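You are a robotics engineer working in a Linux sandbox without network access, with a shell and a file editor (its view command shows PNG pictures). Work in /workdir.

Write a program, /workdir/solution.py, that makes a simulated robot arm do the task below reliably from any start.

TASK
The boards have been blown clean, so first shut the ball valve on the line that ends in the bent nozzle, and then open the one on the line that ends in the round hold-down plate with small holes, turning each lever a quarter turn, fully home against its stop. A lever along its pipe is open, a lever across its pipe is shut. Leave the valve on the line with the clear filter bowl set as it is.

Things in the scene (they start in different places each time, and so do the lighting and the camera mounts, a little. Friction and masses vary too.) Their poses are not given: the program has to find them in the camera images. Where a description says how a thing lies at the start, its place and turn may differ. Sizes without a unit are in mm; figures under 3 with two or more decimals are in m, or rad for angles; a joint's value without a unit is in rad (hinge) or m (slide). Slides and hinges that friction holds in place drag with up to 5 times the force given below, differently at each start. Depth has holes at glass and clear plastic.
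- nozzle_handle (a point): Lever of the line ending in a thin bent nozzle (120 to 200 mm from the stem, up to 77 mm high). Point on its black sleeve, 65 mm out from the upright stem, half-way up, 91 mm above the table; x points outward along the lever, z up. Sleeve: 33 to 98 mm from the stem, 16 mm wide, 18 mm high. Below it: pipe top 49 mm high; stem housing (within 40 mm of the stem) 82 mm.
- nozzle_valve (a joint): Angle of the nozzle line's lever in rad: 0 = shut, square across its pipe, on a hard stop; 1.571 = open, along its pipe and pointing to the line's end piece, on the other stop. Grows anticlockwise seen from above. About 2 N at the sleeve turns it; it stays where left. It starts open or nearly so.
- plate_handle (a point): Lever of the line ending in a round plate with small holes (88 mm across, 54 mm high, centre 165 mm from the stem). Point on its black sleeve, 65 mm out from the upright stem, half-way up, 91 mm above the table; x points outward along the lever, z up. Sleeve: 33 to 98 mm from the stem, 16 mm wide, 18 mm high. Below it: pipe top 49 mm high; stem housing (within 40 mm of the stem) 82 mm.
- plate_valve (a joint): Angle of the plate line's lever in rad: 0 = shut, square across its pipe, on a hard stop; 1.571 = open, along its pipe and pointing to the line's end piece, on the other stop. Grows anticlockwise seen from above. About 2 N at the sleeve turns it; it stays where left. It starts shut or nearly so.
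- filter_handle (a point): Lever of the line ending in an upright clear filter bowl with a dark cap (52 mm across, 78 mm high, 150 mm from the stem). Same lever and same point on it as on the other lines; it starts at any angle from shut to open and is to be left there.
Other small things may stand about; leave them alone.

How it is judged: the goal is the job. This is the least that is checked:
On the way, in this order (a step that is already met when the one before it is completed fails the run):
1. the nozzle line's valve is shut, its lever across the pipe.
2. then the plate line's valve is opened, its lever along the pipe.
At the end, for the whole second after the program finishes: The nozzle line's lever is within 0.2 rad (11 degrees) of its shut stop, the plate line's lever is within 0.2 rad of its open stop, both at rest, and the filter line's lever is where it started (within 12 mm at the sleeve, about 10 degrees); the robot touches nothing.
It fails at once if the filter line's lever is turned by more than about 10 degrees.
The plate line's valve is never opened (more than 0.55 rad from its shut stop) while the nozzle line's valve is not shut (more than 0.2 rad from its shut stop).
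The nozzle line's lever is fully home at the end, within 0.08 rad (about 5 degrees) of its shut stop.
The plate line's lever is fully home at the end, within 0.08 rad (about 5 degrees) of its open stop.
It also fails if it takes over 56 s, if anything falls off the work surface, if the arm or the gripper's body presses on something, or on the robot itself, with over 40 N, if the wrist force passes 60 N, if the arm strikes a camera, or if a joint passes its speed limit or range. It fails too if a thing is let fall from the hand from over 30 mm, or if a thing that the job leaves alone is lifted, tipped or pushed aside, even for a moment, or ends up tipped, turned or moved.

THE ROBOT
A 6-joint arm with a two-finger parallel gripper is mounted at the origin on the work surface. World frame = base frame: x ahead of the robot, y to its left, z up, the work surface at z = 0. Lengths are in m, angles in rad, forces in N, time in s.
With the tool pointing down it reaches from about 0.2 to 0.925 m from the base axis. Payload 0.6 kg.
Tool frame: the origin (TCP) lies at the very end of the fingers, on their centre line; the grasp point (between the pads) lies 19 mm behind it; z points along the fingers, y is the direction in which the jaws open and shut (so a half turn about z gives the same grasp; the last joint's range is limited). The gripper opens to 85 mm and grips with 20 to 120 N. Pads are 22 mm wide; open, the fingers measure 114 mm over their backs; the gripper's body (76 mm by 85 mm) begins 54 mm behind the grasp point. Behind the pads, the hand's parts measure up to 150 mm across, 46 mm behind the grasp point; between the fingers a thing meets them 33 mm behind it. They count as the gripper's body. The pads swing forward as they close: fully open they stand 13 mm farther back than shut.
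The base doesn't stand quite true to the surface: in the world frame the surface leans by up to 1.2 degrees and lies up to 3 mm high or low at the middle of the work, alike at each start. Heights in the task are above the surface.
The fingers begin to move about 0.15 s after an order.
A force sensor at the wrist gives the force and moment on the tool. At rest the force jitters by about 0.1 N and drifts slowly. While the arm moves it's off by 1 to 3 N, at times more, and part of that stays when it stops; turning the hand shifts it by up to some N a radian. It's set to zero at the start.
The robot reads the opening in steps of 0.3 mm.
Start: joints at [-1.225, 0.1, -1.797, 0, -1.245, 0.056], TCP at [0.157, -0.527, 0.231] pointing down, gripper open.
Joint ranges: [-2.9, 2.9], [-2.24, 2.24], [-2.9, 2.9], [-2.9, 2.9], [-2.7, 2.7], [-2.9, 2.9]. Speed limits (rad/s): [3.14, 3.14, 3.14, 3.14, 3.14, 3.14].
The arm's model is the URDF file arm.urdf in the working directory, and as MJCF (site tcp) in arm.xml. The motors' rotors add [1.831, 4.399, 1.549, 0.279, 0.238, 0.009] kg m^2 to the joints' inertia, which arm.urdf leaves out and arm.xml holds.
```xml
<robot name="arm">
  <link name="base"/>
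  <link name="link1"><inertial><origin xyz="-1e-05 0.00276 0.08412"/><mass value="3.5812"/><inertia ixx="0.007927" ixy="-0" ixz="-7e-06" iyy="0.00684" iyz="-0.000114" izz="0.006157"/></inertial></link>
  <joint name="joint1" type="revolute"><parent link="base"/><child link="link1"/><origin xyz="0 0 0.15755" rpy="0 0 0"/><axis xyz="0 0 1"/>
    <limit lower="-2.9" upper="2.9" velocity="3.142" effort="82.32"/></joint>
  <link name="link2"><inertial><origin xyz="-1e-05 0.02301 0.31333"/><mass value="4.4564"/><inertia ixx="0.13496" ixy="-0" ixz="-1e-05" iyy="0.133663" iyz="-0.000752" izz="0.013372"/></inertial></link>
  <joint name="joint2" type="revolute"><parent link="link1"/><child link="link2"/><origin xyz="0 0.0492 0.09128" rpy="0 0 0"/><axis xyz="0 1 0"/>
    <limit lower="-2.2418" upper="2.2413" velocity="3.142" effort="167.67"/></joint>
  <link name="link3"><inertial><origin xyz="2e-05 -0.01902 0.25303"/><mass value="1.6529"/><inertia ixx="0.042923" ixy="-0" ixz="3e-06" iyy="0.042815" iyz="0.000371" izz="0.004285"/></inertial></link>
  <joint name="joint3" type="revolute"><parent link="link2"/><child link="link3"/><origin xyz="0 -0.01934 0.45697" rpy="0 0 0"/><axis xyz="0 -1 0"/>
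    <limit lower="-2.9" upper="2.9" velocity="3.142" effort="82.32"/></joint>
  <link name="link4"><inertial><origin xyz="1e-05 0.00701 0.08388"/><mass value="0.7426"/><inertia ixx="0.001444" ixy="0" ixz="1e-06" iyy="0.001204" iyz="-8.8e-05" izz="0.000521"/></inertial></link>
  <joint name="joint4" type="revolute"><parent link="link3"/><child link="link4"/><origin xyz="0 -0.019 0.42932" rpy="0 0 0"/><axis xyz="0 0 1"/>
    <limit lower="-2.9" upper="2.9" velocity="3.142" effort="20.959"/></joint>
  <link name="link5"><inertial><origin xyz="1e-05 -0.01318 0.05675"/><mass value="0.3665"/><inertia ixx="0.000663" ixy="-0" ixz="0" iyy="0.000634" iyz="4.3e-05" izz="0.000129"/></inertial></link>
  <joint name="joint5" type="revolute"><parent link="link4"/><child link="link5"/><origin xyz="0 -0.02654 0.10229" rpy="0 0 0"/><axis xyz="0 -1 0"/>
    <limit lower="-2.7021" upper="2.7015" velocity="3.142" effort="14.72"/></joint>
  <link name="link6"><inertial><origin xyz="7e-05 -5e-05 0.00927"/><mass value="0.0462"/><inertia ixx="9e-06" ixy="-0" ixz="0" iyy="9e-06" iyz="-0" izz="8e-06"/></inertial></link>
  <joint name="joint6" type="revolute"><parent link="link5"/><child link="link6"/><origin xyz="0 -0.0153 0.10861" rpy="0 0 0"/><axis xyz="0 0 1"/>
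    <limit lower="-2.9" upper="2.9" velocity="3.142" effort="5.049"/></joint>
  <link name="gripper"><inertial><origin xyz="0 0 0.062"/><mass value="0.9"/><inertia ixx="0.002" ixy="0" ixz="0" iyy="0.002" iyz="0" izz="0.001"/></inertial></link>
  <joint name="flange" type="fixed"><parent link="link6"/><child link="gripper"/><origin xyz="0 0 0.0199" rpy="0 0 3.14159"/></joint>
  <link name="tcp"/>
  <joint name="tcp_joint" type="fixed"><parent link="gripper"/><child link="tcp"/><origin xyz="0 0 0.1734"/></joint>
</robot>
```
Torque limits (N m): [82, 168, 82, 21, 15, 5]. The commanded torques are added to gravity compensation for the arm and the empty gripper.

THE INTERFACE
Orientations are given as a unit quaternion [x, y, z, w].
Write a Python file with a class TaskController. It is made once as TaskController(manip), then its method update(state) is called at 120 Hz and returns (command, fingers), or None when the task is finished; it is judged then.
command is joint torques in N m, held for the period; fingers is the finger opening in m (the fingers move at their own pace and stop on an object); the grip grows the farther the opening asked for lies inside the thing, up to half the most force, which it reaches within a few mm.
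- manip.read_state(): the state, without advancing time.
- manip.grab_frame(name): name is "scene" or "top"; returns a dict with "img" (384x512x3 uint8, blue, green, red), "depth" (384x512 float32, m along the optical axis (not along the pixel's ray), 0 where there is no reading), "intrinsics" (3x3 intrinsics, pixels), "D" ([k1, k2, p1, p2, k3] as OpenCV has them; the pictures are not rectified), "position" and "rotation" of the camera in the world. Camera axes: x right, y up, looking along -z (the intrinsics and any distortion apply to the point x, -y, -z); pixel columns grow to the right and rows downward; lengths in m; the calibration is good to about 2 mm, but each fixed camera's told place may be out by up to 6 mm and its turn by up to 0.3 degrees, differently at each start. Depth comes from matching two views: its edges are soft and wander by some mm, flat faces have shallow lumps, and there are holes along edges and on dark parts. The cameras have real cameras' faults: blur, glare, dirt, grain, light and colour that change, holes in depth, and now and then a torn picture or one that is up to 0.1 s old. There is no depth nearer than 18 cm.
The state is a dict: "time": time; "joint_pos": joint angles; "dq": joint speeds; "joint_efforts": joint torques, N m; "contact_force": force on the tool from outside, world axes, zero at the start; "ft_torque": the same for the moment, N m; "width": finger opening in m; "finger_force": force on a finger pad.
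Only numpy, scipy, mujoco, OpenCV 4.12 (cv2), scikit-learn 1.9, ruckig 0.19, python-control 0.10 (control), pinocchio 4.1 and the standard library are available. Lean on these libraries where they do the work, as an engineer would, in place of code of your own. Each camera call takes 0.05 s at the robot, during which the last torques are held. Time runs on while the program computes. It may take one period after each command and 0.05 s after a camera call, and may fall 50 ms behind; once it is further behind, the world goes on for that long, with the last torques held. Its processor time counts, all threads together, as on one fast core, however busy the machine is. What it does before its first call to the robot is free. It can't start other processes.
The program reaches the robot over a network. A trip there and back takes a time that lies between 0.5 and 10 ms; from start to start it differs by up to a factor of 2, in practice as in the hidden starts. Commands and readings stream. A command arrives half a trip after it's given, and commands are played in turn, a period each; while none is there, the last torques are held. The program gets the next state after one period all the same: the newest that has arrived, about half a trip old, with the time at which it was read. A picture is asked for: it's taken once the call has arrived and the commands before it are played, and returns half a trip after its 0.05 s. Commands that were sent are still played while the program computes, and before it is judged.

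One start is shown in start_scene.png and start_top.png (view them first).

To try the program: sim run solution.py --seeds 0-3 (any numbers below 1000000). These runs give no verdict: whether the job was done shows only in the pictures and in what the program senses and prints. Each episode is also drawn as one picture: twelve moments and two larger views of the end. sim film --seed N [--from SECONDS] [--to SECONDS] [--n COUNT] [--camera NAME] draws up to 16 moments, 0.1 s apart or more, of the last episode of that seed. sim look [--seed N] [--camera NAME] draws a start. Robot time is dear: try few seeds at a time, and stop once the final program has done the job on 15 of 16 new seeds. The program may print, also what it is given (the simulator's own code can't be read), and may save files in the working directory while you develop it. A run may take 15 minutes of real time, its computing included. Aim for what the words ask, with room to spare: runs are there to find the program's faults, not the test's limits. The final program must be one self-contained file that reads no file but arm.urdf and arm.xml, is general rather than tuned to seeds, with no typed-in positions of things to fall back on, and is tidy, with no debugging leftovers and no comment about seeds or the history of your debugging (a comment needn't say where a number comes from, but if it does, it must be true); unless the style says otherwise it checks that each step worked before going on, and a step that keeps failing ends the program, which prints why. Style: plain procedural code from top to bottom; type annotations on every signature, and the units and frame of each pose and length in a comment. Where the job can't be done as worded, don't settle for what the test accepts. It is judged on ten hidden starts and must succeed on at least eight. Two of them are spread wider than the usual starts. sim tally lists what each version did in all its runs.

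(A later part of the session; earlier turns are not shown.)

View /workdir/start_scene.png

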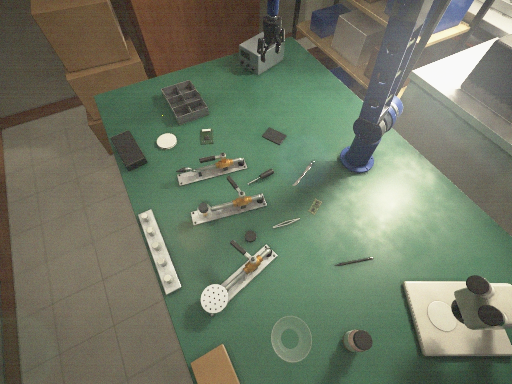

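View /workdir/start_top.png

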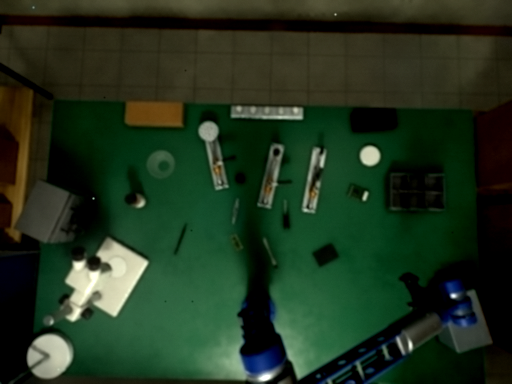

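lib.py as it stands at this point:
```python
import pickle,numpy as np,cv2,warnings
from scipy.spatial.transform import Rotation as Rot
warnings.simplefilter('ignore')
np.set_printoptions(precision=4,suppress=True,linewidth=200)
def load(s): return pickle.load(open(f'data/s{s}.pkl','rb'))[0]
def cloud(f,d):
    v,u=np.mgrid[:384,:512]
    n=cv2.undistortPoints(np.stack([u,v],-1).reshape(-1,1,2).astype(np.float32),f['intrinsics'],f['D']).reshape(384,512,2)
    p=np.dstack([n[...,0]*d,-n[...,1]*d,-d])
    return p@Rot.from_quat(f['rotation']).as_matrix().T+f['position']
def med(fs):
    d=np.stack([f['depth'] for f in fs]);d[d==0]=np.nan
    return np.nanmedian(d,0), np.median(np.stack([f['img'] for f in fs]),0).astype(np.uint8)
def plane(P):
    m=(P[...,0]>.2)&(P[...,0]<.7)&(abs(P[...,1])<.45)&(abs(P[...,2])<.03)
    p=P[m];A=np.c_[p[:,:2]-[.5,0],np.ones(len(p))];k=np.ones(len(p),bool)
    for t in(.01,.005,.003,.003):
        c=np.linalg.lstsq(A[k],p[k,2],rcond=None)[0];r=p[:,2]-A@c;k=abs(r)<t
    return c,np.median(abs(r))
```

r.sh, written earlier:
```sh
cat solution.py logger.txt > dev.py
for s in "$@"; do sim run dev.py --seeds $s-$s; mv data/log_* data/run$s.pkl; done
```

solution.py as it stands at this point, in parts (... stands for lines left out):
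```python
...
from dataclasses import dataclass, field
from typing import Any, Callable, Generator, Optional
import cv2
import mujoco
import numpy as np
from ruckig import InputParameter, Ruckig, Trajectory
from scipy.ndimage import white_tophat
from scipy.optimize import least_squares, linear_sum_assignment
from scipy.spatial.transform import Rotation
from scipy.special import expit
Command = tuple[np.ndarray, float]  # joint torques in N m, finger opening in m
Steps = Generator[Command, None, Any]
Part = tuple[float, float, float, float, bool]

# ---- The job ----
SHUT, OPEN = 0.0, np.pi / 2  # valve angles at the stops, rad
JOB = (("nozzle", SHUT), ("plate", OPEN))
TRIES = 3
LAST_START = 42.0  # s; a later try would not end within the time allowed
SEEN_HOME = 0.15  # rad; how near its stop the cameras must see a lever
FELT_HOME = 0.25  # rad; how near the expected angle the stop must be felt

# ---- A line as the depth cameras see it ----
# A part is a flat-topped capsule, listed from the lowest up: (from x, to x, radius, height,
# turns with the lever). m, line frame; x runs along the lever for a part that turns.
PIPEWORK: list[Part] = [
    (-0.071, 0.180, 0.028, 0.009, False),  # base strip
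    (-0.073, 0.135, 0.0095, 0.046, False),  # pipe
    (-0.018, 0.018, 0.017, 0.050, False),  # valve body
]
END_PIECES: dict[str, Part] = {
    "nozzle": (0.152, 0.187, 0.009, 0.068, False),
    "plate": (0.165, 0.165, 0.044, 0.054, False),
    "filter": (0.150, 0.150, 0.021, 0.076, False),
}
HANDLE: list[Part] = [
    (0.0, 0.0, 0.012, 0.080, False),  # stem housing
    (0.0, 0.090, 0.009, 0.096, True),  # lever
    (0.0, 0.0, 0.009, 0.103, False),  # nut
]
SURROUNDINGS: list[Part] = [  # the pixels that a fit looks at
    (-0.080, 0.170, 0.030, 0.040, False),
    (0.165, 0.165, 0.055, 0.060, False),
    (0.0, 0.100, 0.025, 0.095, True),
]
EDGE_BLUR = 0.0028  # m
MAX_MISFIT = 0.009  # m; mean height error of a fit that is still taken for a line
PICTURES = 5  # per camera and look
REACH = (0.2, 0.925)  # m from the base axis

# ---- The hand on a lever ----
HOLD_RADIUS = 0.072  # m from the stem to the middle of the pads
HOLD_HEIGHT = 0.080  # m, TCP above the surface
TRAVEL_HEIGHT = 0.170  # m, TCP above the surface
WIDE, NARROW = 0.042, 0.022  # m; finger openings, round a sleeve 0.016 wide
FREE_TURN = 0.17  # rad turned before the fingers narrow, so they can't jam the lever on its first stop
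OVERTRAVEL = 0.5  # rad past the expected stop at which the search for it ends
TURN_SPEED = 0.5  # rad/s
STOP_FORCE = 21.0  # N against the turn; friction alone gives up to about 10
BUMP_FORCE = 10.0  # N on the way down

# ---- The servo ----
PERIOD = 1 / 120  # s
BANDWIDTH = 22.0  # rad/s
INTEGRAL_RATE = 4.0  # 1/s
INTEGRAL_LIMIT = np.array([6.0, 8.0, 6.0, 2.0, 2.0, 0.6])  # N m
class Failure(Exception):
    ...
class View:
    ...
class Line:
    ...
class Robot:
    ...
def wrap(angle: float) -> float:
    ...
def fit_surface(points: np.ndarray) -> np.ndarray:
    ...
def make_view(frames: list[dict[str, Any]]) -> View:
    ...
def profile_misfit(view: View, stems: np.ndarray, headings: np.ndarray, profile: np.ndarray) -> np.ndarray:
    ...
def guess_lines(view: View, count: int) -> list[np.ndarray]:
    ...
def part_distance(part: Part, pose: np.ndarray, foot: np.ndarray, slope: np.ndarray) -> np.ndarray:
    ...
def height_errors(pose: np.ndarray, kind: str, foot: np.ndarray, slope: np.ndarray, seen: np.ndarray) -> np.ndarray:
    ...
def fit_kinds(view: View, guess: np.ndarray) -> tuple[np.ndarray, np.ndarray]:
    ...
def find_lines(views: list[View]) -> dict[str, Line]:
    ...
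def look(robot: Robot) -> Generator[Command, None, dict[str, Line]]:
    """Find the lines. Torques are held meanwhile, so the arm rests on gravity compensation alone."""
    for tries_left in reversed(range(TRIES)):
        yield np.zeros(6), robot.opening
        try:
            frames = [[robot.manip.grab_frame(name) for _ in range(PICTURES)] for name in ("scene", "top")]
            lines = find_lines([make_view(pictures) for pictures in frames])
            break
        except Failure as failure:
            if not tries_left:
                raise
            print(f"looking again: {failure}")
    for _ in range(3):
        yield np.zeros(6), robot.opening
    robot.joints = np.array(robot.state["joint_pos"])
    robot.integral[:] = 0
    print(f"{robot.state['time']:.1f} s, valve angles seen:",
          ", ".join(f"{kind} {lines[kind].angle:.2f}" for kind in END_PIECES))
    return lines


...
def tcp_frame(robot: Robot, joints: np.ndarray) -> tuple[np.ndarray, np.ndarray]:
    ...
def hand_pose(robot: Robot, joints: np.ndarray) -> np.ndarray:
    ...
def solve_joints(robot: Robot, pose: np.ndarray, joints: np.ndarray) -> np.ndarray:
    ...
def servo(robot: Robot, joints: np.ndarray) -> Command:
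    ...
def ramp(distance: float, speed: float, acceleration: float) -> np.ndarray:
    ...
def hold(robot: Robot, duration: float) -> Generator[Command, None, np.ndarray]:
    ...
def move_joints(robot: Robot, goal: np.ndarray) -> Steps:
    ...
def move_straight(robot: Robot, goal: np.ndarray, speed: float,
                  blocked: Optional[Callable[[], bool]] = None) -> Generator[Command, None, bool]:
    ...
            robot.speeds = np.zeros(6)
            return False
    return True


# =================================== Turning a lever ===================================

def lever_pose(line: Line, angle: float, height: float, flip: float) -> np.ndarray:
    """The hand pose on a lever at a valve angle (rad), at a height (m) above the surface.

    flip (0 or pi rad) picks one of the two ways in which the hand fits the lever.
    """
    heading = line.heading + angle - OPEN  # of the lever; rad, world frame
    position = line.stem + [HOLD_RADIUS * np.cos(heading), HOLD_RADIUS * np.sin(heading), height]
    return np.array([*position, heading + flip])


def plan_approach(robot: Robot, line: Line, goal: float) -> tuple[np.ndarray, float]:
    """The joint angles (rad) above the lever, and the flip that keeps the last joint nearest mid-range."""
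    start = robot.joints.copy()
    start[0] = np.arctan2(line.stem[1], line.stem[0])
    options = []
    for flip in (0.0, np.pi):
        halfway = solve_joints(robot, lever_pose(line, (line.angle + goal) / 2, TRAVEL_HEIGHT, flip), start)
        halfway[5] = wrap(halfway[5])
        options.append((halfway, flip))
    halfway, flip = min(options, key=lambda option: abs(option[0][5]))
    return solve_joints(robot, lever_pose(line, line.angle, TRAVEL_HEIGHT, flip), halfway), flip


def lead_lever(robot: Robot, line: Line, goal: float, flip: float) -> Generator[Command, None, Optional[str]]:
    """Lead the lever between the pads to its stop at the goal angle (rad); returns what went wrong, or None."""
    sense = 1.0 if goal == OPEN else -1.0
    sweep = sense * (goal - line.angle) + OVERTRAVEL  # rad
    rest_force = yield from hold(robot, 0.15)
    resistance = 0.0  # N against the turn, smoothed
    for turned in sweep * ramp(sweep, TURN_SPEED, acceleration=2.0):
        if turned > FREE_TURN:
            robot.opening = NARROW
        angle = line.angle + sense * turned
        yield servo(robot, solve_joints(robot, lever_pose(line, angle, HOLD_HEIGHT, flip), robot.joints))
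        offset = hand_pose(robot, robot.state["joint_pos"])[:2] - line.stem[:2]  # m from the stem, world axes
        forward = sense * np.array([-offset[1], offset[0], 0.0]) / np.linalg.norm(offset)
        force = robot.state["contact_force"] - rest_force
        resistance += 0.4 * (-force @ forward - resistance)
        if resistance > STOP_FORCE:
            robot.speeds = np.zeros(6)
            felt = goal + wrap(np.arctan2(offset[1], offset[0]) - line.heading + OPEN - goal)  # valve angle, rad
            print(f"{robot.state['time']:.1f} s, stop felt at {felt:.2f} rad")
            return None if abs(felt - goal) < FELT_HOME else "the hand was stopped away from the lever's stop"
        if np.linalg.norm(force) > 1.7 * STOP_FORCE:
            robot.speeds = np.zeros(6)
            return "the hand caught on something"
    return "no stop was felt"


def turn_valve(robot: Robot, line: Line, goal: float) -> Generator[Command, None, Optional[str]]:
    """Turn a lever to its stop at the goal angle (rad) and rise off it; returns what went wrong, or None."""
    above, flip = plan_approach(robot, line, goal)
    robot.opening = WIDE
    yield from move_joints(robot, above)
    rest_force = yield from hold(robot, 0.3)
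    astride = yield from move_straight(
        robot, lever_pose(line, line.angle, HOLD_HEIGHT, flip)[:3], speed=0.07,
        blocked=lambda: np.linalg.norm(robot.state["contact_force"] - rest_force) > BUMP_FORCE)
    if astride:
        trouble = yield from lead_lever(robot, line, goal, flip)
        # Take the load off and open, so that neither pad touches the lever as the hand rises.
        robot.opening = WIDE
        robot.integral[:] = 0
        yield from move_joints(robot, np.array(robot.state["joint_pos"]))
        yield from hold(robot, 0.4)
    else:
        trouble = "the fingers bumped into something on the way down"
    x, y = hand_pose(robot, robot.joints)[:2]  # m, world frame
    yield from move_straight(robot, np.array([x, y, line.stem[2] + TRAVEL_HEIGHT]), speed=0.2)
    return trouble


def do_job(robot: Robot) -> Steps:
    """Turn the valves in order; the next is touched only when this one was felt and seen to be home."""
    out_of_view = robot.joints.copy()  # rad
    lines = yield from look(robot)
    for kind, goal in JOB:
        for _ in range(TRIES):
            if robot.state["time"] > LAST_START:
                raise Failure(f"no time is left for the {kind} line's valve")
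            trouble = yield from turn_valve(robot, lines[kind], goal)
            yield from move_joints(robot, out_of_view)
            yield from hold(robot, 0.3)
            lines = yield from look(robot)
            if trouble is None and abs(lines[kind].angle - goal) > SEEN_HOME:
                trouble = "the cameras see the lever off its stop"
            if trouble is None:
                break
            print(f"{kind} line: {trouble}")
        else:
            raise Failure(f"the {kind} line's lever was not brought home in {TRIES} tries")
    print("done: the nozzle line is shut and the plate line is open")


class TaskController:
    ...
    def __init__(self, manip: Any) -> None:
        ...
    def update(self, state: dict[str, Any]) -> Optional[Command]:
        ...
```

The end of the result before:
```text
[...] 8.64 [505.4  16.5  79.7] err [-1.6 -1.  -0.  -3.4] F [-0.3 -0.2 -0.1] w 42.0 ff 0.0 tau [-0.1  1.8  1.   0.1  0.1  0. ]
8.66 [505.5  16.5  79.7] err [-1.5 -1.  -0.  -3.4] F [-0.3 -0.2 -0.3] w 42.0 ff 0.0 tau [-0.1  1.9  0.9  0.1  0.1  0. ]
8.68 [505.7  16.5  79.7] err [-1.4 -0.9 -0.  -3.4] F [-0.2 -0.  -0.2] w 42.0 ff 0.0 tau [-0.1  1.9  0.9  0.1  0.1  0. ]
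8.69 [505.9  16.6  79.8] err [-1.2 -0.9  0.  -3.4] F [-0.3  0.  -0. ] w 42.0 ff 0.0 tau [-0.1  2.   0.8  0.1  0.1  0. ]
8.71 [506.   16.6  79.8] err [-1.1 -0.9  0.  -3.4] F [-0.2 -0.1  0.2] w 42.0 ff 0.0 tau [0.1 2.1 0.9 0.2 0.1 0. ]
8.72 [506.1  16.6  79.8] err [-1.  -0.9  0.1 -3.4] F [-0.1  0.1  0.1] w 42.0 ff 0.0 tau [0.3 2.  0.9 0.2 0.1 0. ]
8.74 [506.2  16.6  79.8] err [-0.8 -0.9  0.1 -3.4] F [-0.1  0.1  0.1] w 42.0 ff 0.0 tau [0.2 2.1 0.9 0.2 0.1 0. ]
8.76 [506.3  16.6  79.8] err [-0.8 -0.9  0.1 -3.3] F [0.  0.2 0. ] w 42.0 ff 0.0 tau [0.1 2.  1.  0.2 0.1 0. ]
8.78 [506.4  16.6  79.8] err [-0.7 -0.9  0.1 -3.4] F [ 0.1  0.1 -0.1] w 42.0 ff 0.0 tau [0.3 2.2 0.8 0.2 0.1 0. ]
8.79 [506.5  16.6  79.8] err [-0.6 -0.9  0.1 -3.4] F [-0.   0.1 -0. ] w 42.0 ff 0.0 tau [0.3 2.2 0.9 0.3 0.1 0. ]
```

```bash
cd /workdir; python - <<'E'
s=open('solution.py').read()
s=s.replace('''        yield from move_joints(robot, np.array(robot.state["joint_pos"]))
''','''        yield from move_straight(robot, hand_pose(robot, robot.state["joint_pos"])[:3], speed=0.05)
''')
s=s.replace("MAX_MISFIT = 0.009","MAX_MISFIT = 0.010")
s=s.replace('''    lines = yield from look(robot)
    for kind''','''    lines = yield from look(robot)
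    filter_angle = lines["filter"].angle  # rad
    for kind''')
s=s.replace('''            if trouble is None and abs(''','''            if abs(lines["filter"].angle - filter_angle) > SEEN_TOLERANCE:
                raise Failure("the filter line's lever has moved")
            if trouble is None and abs(''')
s=s.replace("SEEN_HOME = 0.15  # rad; how near its stop the cameras must see a lever","SEEN_TOLERANCE = 0.15  # rad; how near its proper angle the cameras must see a lever").replace("SEEN_HOME","SEEN_TOLERANCE").replace("FELT_HOME","FELT_TOLERANCE")
open('solution.py','w').write(s)
E
cat > an.py <<'E'
from lib import *
import sys,mujoco,solution as S
m=mujoco.MjModel.from_xml_path('arm.xml');r=S.Robot(None,m,mujoco.MjData(m),None,None,0)
np.set_printoptions(precision=1,suppress=True)
for s in sys.argv[1:]:
    log,L=pickle.load(open(f'data/run{s}.pkl','rb'))
    P=np.array([S.hand_pose(r,l[1:7]) for l in log]);print('seed',s,'max tau',abs(log[:,18:24]).max(0),'max q',abs(log[:,1:7]).max(0))
    low=P[:,2]<.11;idx=np.flatnonzero(np.diff(low.astype(int)))
    for n,(a,b) in enumerate(zip(idx[::2],idx[1::2])):
        k=['nozzle','plate'][min(n,1)];st,hd,an=L[n][1][k];sg=[-1,1][min(n,1)]
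        o=P[a:b,:2]-st[:2];ang=S.wrap(np.arctan2(o[:,1],o[:,0])-hd+np.pi/2);F=log[a:b,13:16]-log[a,13:16];fw=sg*np.c_[-o[:,1],o[:,0]]/np.linalg.norm(o,axis=1)[:,None]
        res=-(F[:,:2]*fw).sum(1);mid=(ang>.3)&(ang<1.3);ff=log[a:b,17];c=np.argmax(ff>.3);pk=res.argmax()
        print('  ',k,'first contact after %.1f mm'%(sg*(ang[c]-an)*72),'drag med %.1f max %.1f'%(np.median(res[mid]),res[mid].max()),'peak |F| %.1f'%np.linalg.norm(F,axis=1).max(),'ff after release %.1f'%ff[pk+45:].max(), 'min res %.1f'%res.min())
E
sh r.sh 1 7 9 11 2>&1 | grep -v "^1 run"; python an.py 1 7 9 11
```

```text
seed 1: ran (24.12 s, 1.38 s of it while the program computed)
  peaks (forces smoothed over 0.04 s; joint_speed as a share of its limit): {'wrist_N': 24.72, 'joint_speed': 0.45}
  printed:
    1.1 s, valve angles seen: nozzle 1.46, plate 0.16, filter 0.70
    7.4 s, stop felt at -0.01 rad
    11.6 s, valve angles seen: nozzle 0.01, plate 0.16, filter 0.70
    18.1 s, stop felt at 1.54 rad
    22.8 s, valve angles seen: nozzle 0.01, plate 1.56, filter 0.70
    done: the nozzle line is shut and the plate line is open
seed 1 drawn, picture: /workdir/pics/film_14_1.png
seed 7: ran (25.18 s, 1.68 s of it while the program computed)
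  peaks (forces smoothed over 0.04 s; joint_speed as a share of its limit): {'wrist_N': 22.32, 'joint_speed': 0.45}
  printed:
    1.4 s, valve angles seen: nozzle 1.47, plate 0.10, filter 0.87
    8.3 s, stop felt at -0.00 rad
    13.0 s, valve angles seen: nozzle -0.00, plate 0.10, filter 0.88
    19.7 s, stop felt at 1.56 rad
    23.9 s, valve angles seen: nozzle -0.00, plate 1.57, filter 0.88
    done: the nozzle line is shut and the plate line is open
seed 7 drawn, picture: /workdir/pics/film_15_7.png
seed 9: ran (24.67 s, 1.56 s of it while the program computed)
  peaks (forces smoothed over 0.04 s; joint_speed as a share of its limit): {'wrist_N': 24.97, 'joint_speed': 0.45}
  printed:
    1.1 s, valve angles seen: nozzle 1.51, plate 0.24, filter 0.49
    8.1 s, stop felt at -0.03 rad
    12.9 s, valve angles seen: nozzle 0.02, plate 0.23, filter 0.49
    19.1 s, stop felt at 1.54 rad
    23.4 s, valve angles seen: nozzle 0.01, plate 1.58, filter 0.49
    done: the nozzle line is shut and the plate line is open
seed 9 drawn, picture: /workdir/pics/film_16_9.png
seed 11: ran (26.12 s, 1.63 s of it while the program computed)
  peaks (forces smoothed over 0.04 s; joint_speed as a share of its limit): {'wrist_N': 24.35, 'joint_speed': 0.45}
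  printed:
    1.3 s, valve angles seen: nozzle 1.39, plate 0.05, filter 1.23
    7.5 s, stop felt at 0.05 rad
    12.2 s, valve angles seen: nozzle 0.01, plate 0.05, filter 1.24
    19.9 s, stop felt at 1.64 rad
    24.8 s, valve angles seen: nozzle 0.02, plate 1.55, filter 1.24
    done: the nozzle line is shut and the plate line is open
seed 11 drawn, picture: /workdir/pics/film_17_11.png
seed 1 max tau [14.5 11.4  7.9  5.   5.   0.4] max q [1.2 0.5 2.1 0.  1.2 1. ]
   nozzle first contact after 19.2 mm drag med 5.9 max 6.9 peak |F| 24.9 ff after release 0.0 min res -1.6
   plate first contact after 9.5 mm drag med 5.2 max 6.4 peak |F| 25.8 ff after release 0.0 min res -2.9
seed 7 max tau [15.4 11.3  8.7  5.1  5.5  0.4] max q [1.2 0.5 2.  0.  1.2 1.4]
   nozzle first contact after 12.8 mm drag med 4.6 max 5.8 peak |F| 26.1 ff after release 0.0 min res -0.7
   plate first contact after 14.6 mm drag med 6.2 max 7.3 peak |F| 23.1 ff after release 0.0 min res -1.6
seed 9 max tau [15.5 11.   6.7  4.7  5.9  0.4] max q [1.2 0.5 1.9 0.  1.2 1.8]
   nozzle first contact after 15.3 mm drag med 3.0 max 4.1 peak |F| 28.8 ff after release 0.0 min res -0.7
   plate first contact after 6.4 mm drag med 6.5 max 7.8 peak |F| 25.6 ff after release 0.0 min res -1.7
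seed 11 max tau [15.7 11.7 11.3  5.1  6.4  0.5] max q [1.2 0.5 2.  0.  1.2 2.2]
   nozzle first contact after 11.1 mm drag med 7.9 max 8.8 peak |F| 26.3 ff after release 0.0 min res -1.1
   plate first contact after 16.3 mm drag med 8.8 max 9.6 peak |F| 24.6 ff after release 0.0 min res -0.8
```

```bash
cd /workdir; python - <<'E'
s=open('solution.py').read()
def rep(a,b):
    global s
    assert s.count(a)==1,a
    s=s.replace(a,b)
rep("TRIES = 3\nLAST_START = 42.0","LAST_START = 41.0")
rep("PICTURES = 5  # per camera and look\n","PICTURES = 5  # per camera and look\nLOOKS = 3  # tries at finding the lines\n")
rep("reversed(range(TRIES))","reversed(range(LOOKS))")
rep('''FREE_TURN = 0.17  # rad turned before the fingers narrow, so they can't jam the lever on its first stop
''','''# Finger opening on the way down for each try, m: wider in case a pad met the lever, then
# narrower in case a finger met a neighbour.
TRY_OPENINGS = (WIDE, 0.058, 0.034)
''')
rep('''    options = []
''','''    middle = (line.angle + goal + turn_sense(goal) * OVERTRAVEL) / 2  # valve angle, rad
    options = []
''')
rep("lever_pose(line, (line.angle + goal) / 2, TRAVEL_HEIGHT, flip)","lever_pose(line, middle, TRAVEL_HEIGHT, flip)")
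rep('''def lever_pose(''','''def turn_sense(goal: float) -> float:
    """+1 (anticlockwise from above) or -1: the way to the stop at the goal angle (rad)."""
    return 1.0 if goal == OPEN else -1.0


def lever_pose(''')
rep('''    sense = 1.0 if goal == OPEN else -1.0
''','''    sense = turn_sense(goal)
''')
rep('''    rest_force = yield from hold(robot, 0.15)
''','''    # The fingers narrow only after this turn (rad), so they can't jam the lever on its first stop.
    free_turn = ((robot.opening - NARROW) / 2 + 0.002) / HOLD_RADIUS
    rest_force = yield from hold(robot, 0.15)
''')
rep("turned > FREE_TURN","turned > free_turn")
rep("> 1.7 * STOP_FORCE","> SNAG_FORCE")
rep("BUMP_FORCE =","SNAG_FORCE = 36.0  # N in any direction while turning\nBUMP_FORCE =")
rep('''def turn_valve(robot: Robot, line: Line, goal: float) -> Generator[Command, None, Optional[str]]:
    """Turn a lever to its stop at the goal angle (rad) and rise off it; returns what went wrong, or None."""
    above, flip = plan_approach(robot, line, goal)
    robot.opening = WIDE
''','''def turn_valve(robot: Robot, line: Line, goal: float, opening: float) -> Generator[Command, None, Optional[str]]:
    """Straddle a lever with this opening (m), turn it to the goal angle (rad) and rise off it.

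    Returns what went wrong, or None.
    """
    above, flip = plan_approach(robot, line, goal)
    robot.opening = opening
''')
rep("for _ in range(TRIES):","for opening in TRY_OPENINGS:")
rep("turn_valve(robot, lines[kind], goal)","turn_valve(robot, lines[kind], goal, opening)")
rep("in {TRIES} tries","in {len(TRY_OPENINGS)} tries")
open('solution.py','w').write(s)
E
cat solution.py > fault.py; cat >> fault.py <<'E'

_fl=find_lines
def find_lines(v):
    r=_fl(v); l=r['nozzle']; l.stem[:2]+=0.017*np.array([-np.sin(l.heading),np.cos(l.heading)]); return r
E
sim run fault.py --seeds 5-5
```

```text
seed 5: ran (33.79 s, 2.22 s of it while the program computed)
  peaks (forces smoothed over 0.04 s; joint_speed as a share of its limit): {'wrist_N': 23.87, 'joint_speed': 0.45}
  printed:
    1.3 s, valve angles seen: nozzle 1.55, plate 0.21, filter 1.33
    9.4 s, valve angles seen: nozzle 1.55, plate 0.23, filter 1.34
    nozzle line: the fingers bumped into something on the way down
    17.1 s, stop felt at -0.06 rad
    22.0 s, valve angles seen: nozzle -0.01, plate 0.20, filter 1.34
    28.2 s, stop felt at 1.57 rad
    32.5 s, valve angles seen: nozzle -0.02, plate 1.59, filter 1.34
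    done: the nozzle line is shut and the plate line is open
seed 5 drawn, picture: /workdir/pics/film_18_5.png
1 run
```

```bash
cd /workdir; sim run solution.py --seeds 100-103; sim run solution.py --seeds 104-107
```

```text
seed 100: ran (25.72 s, 1.87 s of it while the program computed)
  peaks (forces smoothed over 0.04 s; joint_speed as a share of its limit): {'wrist_N': 24.84, 'joint_speed': 0.45}
  printed:
    1.4 s, valve angles seen: nozzle 1.51, plate 0.13, filter 0.85
    8.6 s, stop felt at -0.02 rad
    13.6 s, valve angles seen: nozzle -0.01, plate 0.14, filter 0.85
    20.2 s, stop felt at 1.62 rad
    24.4 s, valve angles seen: nozzle -0.01, plate 1.59, filter 0.85
    done: the nozzle line is shut and the plate line is open
seed 101: ran (26.05 s, 1.89 s of it while the program computed)
  peaks (forces smoothed over 0.04 s; joint_speed as a share of its limit): {'wrist_N': 24.16, 'joint_speed': 0.45}
  printed:
    1.4 s, valve angles seen: nozzle 1.55, plate -0.00, filter 0.89
    8.5 s, stop felt at -0.04 rad
    13.5 s, valve angles seen: nozzle 0.01, plate -0.00, filter 0.89
    20.3 s, stop felt at 1.57 rad
    24.7 s, valve angles seen: nozzle 0.03, plate 1.56, filter 0.89
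    done: the nozzle line is shut and the plate line is open
seed 102: ran (25.03 s, 1.91 s of it while the program computed)
  peaks (forces smoothed over 0.04 s; joint_speed as a share of its limit): {'wrist_N': 21.92, 'joint_speed': 0.45}
  printed:
    1.4 s, valve angles seen: nozzle 1.55, plate 0.12, filter 1.57
    8.2 s, stop felt at -0.07 rad
    12.4 s, valve angles seen: nozzle 0.03, plate 0.12, filter 1.55
    19.1 s, stop felt at 1.57 rad
    23.7 s, valve angles seen: nozzle 0.02, plate 1.58, filter 1.56
    done: the nozzle line is shut and the plate line is open
seed 103: ran (25.63 s, 1.98 s of it while the program computed)
  peaks (forces smoothed over 0.04 s; joint_speed as a share of its limit): {'wrist_N': 24.6, 'joint_speed': 0.45}
  printed:
    1.4 s, valve angles seen: nozzle 1.44, plate 0.20, filter 0.19
    9.0 s, stop felt at -0.02 rad
    13.9 s, valve angles seen: nozzle 0.01, plate 0.19, filter 0.19
    20.0 s, stop felt at 1.58 rad
    24.3 s, valve angles seen: nozzle -0.00, plate 1.56, filter 0.18
    done: the nozzle line is shut and the plate line is open
seed 100 drawn, picture: /workdir/pics/film_22_100.png
seed 101 drawn, picture: /workdir/pics/film_22_101.png
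seed 102 drawn, picture: /workdir/pics/film_22_102.png
seed 103 drawn, picture: /workdir/pics/film_22_103.png
4 run
seed 104: ran (26.1 s, 2.02 s of it while the program computed)
  peaks (forces smoothed over 0.04 s; joint_speed as a share of its limit): {'wrist_N': 23.35, 'joint_speed': 0.45}
  printed:
    1.3 s, valve angles seen: nozzle 1.45, plate 0.04, filter 0.56
    7.6 s, stop felt at 0.02 rad
    12.3 s, valve angles seen: nozzle 0.02, plate 0.04, filter 0.55
    19.7 s, stop felt at 1.60 rad
    24.8 s, valve angles seen: nozzle 0.04, plate 1.56, filter 0.56
    done: the nozzle line is shut and the plate line is open
seed 105: ran (25.62 s, 1.7 s of it while the program computed)
  peaks (forces smoothed over 0.04 s; joint_speed as a share of its limit): {'wrist_N': 22.13, 'joint_speed': 0.45}
  printed:
    1.4 s, valve angles seen: nozzle 1.42, plate 0.09, filter 0.80
    8.3 s, stop felt at -0.06 rad
    13.1 s, valve angles seen: nozzle 0.00, plate 0.09, filter 0.80
    19.9 s, stop felt at 1.55 rad
    24.3 s, valve angles seen: nozzle -0.00, plate 1.57, filter 0.80
    done: the nozzle line is shut and the plate line is open
seed 106: ran (25.87 s, 1.76 s of it while the program computed)
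  peaks (forces smoothed over 0.04 s; joint_speed as a share of its limit): {'wrist_N': 24.14, 'joint_speed': 0.45}
  printed:
    1.2 s, valve angles seen: nozzle 1.41, plate 0.00, filter 0.09
    8.9 s, stop felt at -0.03 rad
    13.7 s, valve angles seen: nozzle 0.00, plate -0.01, filter 0.08
    20.4 s, stop felt at 1.64 rad
    24.6 s, valve angles seen: nozzle 0.01, plate 1.60, filter 0.07
    done: the nozzle line is shut and the plate line is open
seed 107: ran (25.15 s, 1.78 s of it while the program computed)
  peaks (forces smoothed over 0.04 s; joint_speed as a share of its limit): {'wrist_N': 23.58, 'joint_speed': 0.45}
  printed:
    1.3 s, valve angles seen: nozzle 1.52, plate 0.03, filter 1.54
    8.2 s, stop felt at -0.06 rad
    12.6 s, valve angles seen: nozzle 0.00, plate 0.04, filter 1.53
    19.5 s, stop felt at 1.62 rad
    23.8 s, valve angles seen: nozzle -0.00, plate 1.55, filter 1.52
    done: the nozzle line is shut and the plate line is open
seed 104 drawn, picture: /workdir/pics/film_26_104.png
seed 105 drawn, picture: /workdir/pics/film_26_105.png
seed 106 drawn, picture: /workdir/pics/film_26_106.png
seed 107 drawn, picture: /workdir/pics/film_26_107.png
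4 run
```

```bash
cd /workdir; sim run solution.py --seeds 108-111; sim run solution.py --seeds 112-115
python -c "
import cv2,glob,numpy as np
t=[]
for s in range(100,116):
    im=cv2.imread(glob.glob(f'pics/film_*_{s}.png')[0])[675:][130:310,140:480];im=cv2.resize(im,None,fx=1.5,fy=1.5,interpolation=cv2.INTER_CUBIC);cv2.putText(im,str(s),(5,260),0,.7,(0,255,255),2);t.append(im)
cv2.imwrite('a.png',np.vstack([np.hstack(t[i*4:i*4+4]) for i in range(4)]))"
```

View /workdir/a.png

```text
seed 108: ran (26.0 s, 1.87 s of it while the program computed)
  peaks (forces smoothed over 0.04 s; joint_speed as a share of its limit): {'wrist_N': 24.51, 'joint_speed': 0.45}
  printed:
    1.4 s, valve angles seen: nozzle 1.55, plate 0.01, filter 0.31
    8.3 s, stop felt at 0.02 rad
    13.2 s, valve angles seen: nozzle 0.02, plate 0.02, filter 0.32
    20.4 s, stop felt at 1.63 rad
    24.7 s, valve angles seen: nozzle 0.01, plate 1.55, filter 0.33
    done: the nozzle line is shut and the plate line is open
seed 109: ran (26.03 s, 1.82 s of it while the program computed)
  peaks (forces smoothed over 0.04 s; joint_speed as a share of its limit): {'wrist_N': 22.55, 'joint_speed': 0.45}
  printed:
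    1.4 s, valve angles seen: nozzle 1.52, plate 0.16, filter 1.50
    8.6 s, stop felt at -0.03 rad
    13.6 s, valve angles seen: nozzle 0.02, plate 0.17, filter 1.50
    20.4 s, stop felt at 1.60 rad
    24.7 s, valve angles seen: nozzle 0.01, plate 1.56, filter 1.50
    done: the nozzle line is shut and the plate line is open
seed 110: ran (25.5 s, 1.71 s of it while the program computed)
  peaks (forces smoothed over 0.04 s; joint_speed as a share of its limit): {'wrist_N': 24.5, 'joint_speed': 0.45}
  printed:
    1.2 s, valve angles seen: nozzle 1.45, plate 0.13, filter 1.02
    8.2 s, stop felt at 0.05 rad
    13.2 s, valve angles seen: nozzle -0.00, plate 0.15, filter 1.01
    20.0 s, stop felt at 1.62 rad
    24.2 s, valve angles seen: nozzle -0.01, plate 1.57, filter 1.01
    done: the nozzle line is shut and the plate line is open
seed 111: ran (25.25 s, 1.88 s of it while the program computed)
  peaks (forces smoothed over 0.04 s; joint_speed as a share of its limit): {'wrist_N': 22.93, 'joint_speed': 0.45}
  printed:
    1.3 s, valve angles seen: nozzle 1.54, plate 0.11, filter 0.48
    8.5 s, stop felt at 0.00 rad
    13.3 s, valve angles seen: nozzle 0.00, plate 0.09, filter 0.49
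    19.8 s, stop felt at 1.60 rad
    23.9 s, valve angles seen: nozzle 0.01, plate 1.60, filter 0.49
    done: the nozzle line is shut and the plate line is open
seed 108 drawn, picture: /workdir/pics/film_30_108.png
seed 109 drawn, picture: /workdir/pics/film_30_109.png
seed 110 drawn, picture: /workdir/pics/film_30_110.png
seed 111 drawn, picture: /workdir/pics/film_30_111.png
4 run
seed 112: ran (26.64 s, 1.87 s of it while the program computed)
  peaks (forces smoothed over 0.04 s; joint_speed as a share of its limit): {'wrist_N': 24.12, 'joint_speed': 0.45}
  printed:
    1.3 s, valve angles seen: nozzle 1.53, plate 0.07, filter 1.55
    8.1 s, stop felt at -0.04 rad
    12.9 s, valve angles seen: nozzle 0.01, plate 0.07, filter 1.54
    20.5 s, stop felt at 1.58 rad
    25.3 s, valve angles seen: nozzle -0.01, plate 1.56, filter 1.54
    done: the nozzle line is shut and the plate line is open
seed 113: ran (25.15 s, 2.02 s of it while the program computed)
  peaks (forces smoothed over 0.04 s; joint_speed as a share of its limit): {'wrist_N': 21.19, 'joint_speed': 0.45}
  printed:
    1.3 s, valve angles seen: nozzle 1.38, plate 0.05, filter 1.14
    7.6 s, stop felt at -0.06 rad
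    12.1 s, valve angles seen: nozzle -0.00, plate 0.06, filter 1.15
    19.1 s, stop felt at 1.58 rad
    23.8 s, valve angles seen: nozzle 0.01, plate 1.58, filter 1.14
    done: the nozzle line is shut and the plate line is open
seed 114: ran (26.78 s, 2.03 s of it while the program computed)
  peaks (forces smoothed over 0.04 s; joint_speed as a share of its limit): {'wrist_N': 24.49, 'joint_speed': 0.45}
  printed:
    1.4 s, valve angles seen: nozzle 1.57, plate 0.06, filter 1.29
    9.2 s, stop felt at -0.02 rad
    14.0 s, valve angles seen: nozzle -0.00, plate 0.06, filter 1.28
    20.8 s, stop felt at 1.60 rad
    25.5 s, valve angles seen: nozzle -0.01, plate 1.57, filter 1.28
    done: the nozzle line is shut and the plate line is open
seed 115: ran (25.15 s, 1.86 s of it while the program computed)
  peaks (forces smoothed over 0.04 s; joint_speed as a share of its limit): {'wrist_N': 21.62, 'joint_speed': 0.45}
  printed:
    1.4 s, valve angles seen: nozzle 1.46, plate 0.03, filter 1.06
    8.0 s, stop felt at -0.04 rad
    12.4 s, valve angles seen: nozzle 0.03, plate 0.02, filter 1.06
    19.3 s, stop felt at 1.63 rad
    23.8 s, valve angles seen: nozzle 0.02, plate 1.57, filter 1.06
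    done: the nozzle line is shut and the plate line is open
seed 112 drawn, picture: /workdir/pics/film_34_112.png
seed 113 drawn, picture: /workdir/pics/film_34_113.png
seed 114 drawn, picture: /workdir/pics/film_34_114.png
seed 115 drawn, picture: /workdir/pics/film_34_115.png
4 run
```

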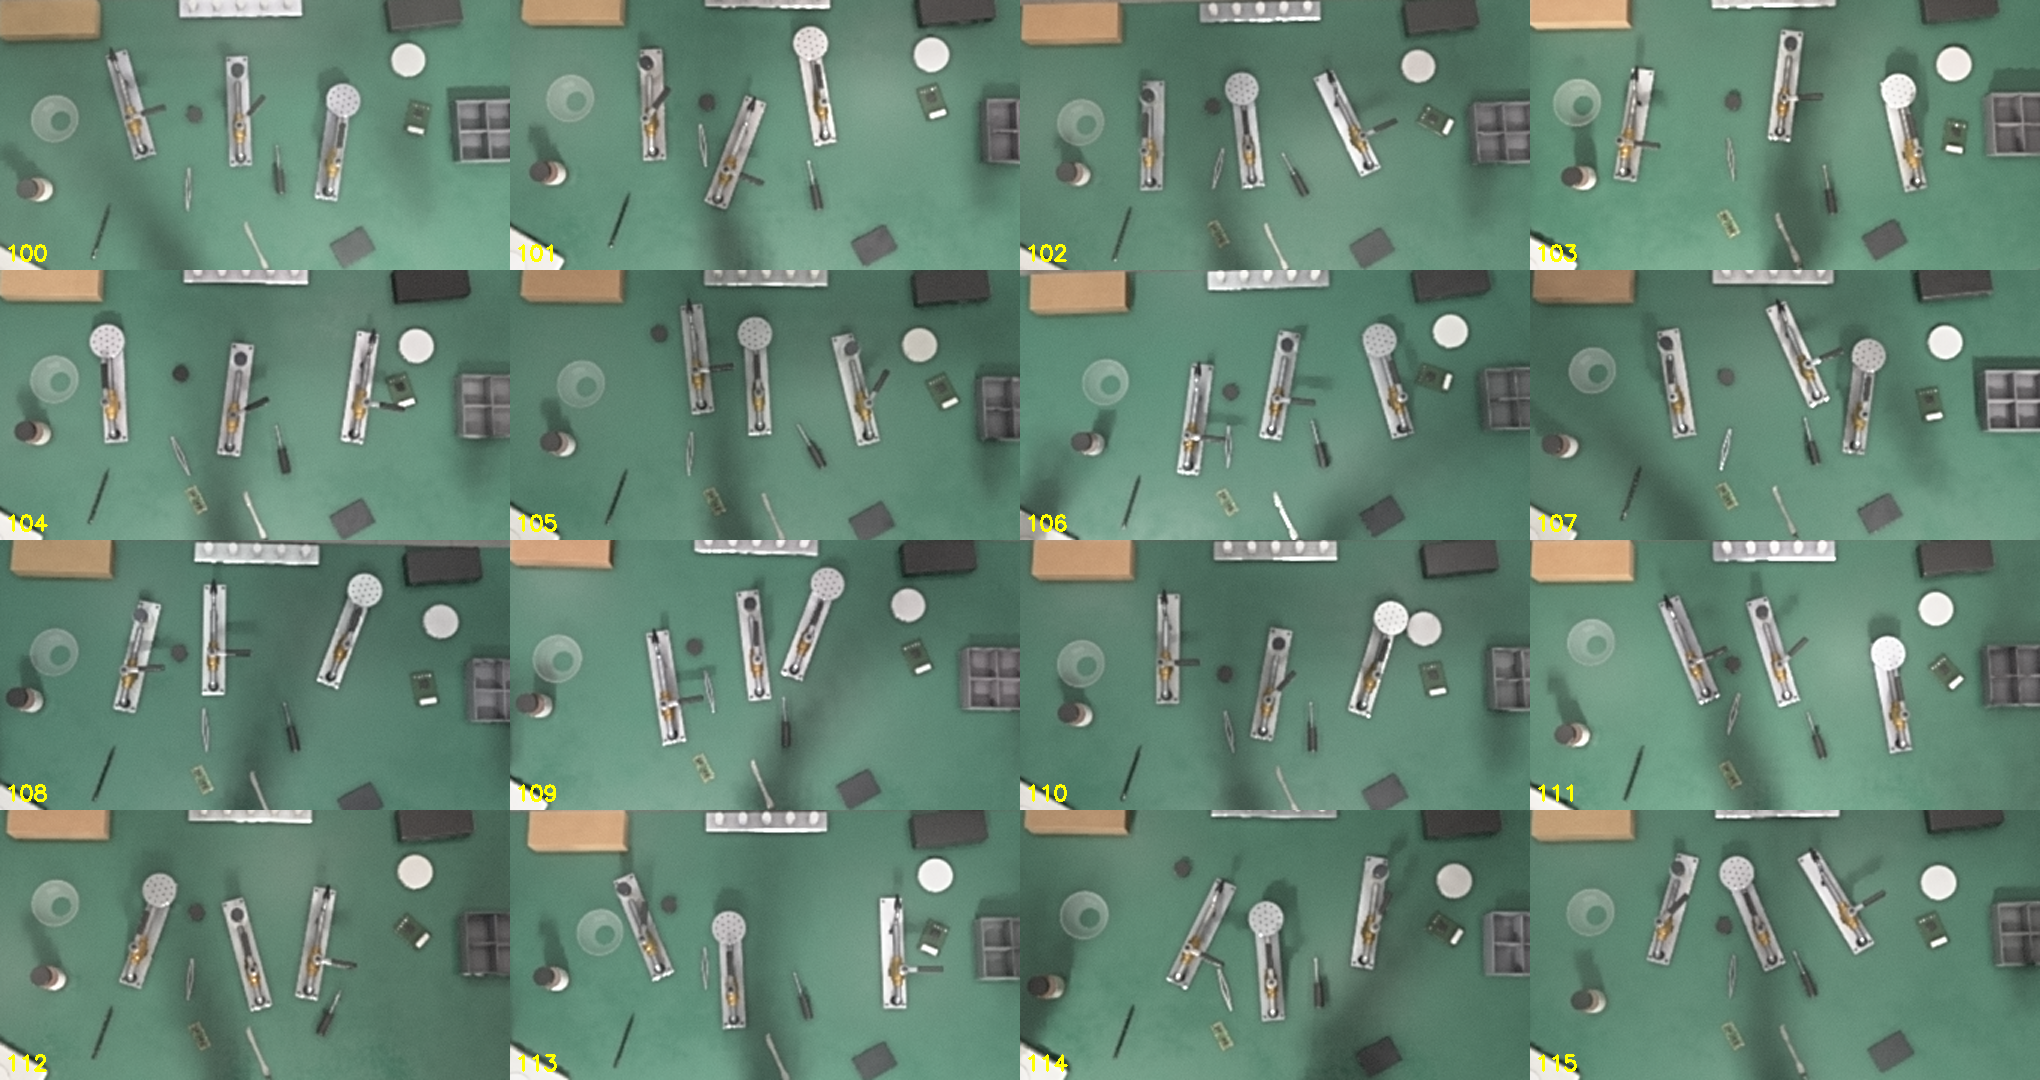

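```bash
cd /workdir; sim tally; rm -rf data __pycache__ capture.py dev.py fault.py lib.py perc*.py tune.py v[0-9].py off*.py pl.py an.py r.sh logger.txt keep.pkl a.png b.png z?.png; ls; sed -n 15,90p solution.py
```

```text
version 1, capture.py: 12 runs, on seeds 0-11; peak wrist force 0 N, highest fall 0 mm, largest shift of a thing to be left alone 0 mm
version 2, dev.py: 1 runs, on seeds 0; peak wrist force 20 N, highest fall 0 mm, largest shift of a thing to be left alone 0 mm
version 3, dev.py: 4 runs, on seeds 1,7,9,11; peak wrist force 25 N, highest fall 0 mm, largest shift of a thing to be left alone 0 mm
version 4, fault.py: 1 runs, on seeds 5; peak wrist force 24 N, highest fall 0 mm, largest shift of a thing to be left alone 0 mm
version 5, solution.py as it stands: 16 runs, on seeds 100-115; peak wrist force 25 N, highest fall 0 mm, largest shift of a thing to be left alone 0 mm
arm.urdf
arm.xml
pics
solution.py
start_scene.png
start_top.png
"""
from dataclasses import dataclass, field
from typing import Any, Callable, Generator, Optional

import cv2
import mujoco
import numpy as np
from ruckig import InputParameter, Ruckig, Trajectory
from scipy.ndimage import white_tophat
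from scipy.optimize import least_squares, linear_sum_assignment
from scipy.spatial.transform import Rotation
from scipy.special import expit

Command = tuple[np.ndarray, float]  # joint torques in N m, finger opening in m
Steps = Generator[Command, None, Any]
Part = tuple[float, float, float, float, bool]

# ---- The job ----
SHUT, OPEN = 0.0, np.pi / 2  # valve angles at the stops, rad
JOB = (("nozzle", SHUT), ("plate", OPEN))
LAST_START = 41.0  # s; a later try would not end within the time allowed
SEEN_TOLERANCE = 0.15  # rad; how near its proper angle the cameras must see a lever
FELT_TOLERANCE = 0.25  # rad; how near the expected angle the stop must be felt

# ---- A line as the depth cameras see it ----
# A part is a flat-topped capsule, listed from the lowest up: (from x, to x, radius, height,
# turns with the lever). m, line frame; x runs along the lever for a part that turns.
PIPEWORK: list[Part] = [
    (-0.071, 0.180, 0.028, 0.009, False),  # base strip
    (-0.073, 0.135, 0.0095, 0.046, False),  # pipe
    (-0.018, 0.018, 0.017, 0.050, False),  # valve body
]
END_PIECES: dict[str, Part] = {
    "nozzle": (0.152, 0.187, 0.009, 0.068, False),
    "plate": (0.165, 0.165, 0.044, 0.054, False),
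    "filter": (0.150, 0.150, 0.021, 0.076, False),
}
HANDLE: list[Part] = [
    (0.0, 0.0, 0.012, 0.080, False),  # stem housing
    (0.0, 0.090, 0.009, 0.096, True),  # lever
    (0.0, 0.0, 0.009, 0.103, False),  # nut
]
SURROUNDINGS: list[Part] = [  # the pixels that a fit looks at
    (-0.080, 0.170, 0.030, 0.040, False),
    (0.165, 0.165, 0.055, 0.060, False),
    (0.0, 0.100, 0.025, 0.095, True),
]
EDGE_BLUR = 0.0028  # m
MAX_MISFIT = 0.010  # m; mean height error of a fit that is still taken for a line
PICTURES = 5  # per camera and look
LOOKS = 3  # tries at finding the lines
REACH = (0.2, 0.925)  # m from the base axis

# ---- The hand on a lever ----
HOLD_RADIUS = 0.072  # m from the stem to the middle of the pads
HOLD_HEIGHT = 0.080  # m, TCP above the surface
TRAVEL_HEIGHT = 0.170  # m, TCP above the surface
WIDE, NARROW = 0.042, 0.022  # m; finger openings, round a sleeve 0.016 wide
# Finger opening on the way down for each try, m: wider in case a pad met the lever, then
# narrower in case a finger met a neighbour.
TRY_OPENINGS = (WIDE, 0.058, 0.034)
OVERTRAVEL = 0.5  # rad past the expected stop at which the search for it ends
TURN_SPEED = 0.5  # rad/s
STOP_FORCE = 21.0  # N against the turn; friction alone gives up to about 10
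SNAG_FORCE = 36.0  # N in any direction while turning
BUMP_FORCE = 10.0  # N on the way down

# ---- The servo ----
PERIOD = 1 / 120  # s
BANDWIDTH = 22.0  # rad/s
INTEGRAL_RATE = 4.0  # 1/s
INTEGRAL_LIMIT = np.array([6.0, 8.0, 6.0, 2.0, 2.0, 0.6])  # N m


class Failure(Exception):
    """The job can't go on; the message says why."""
```

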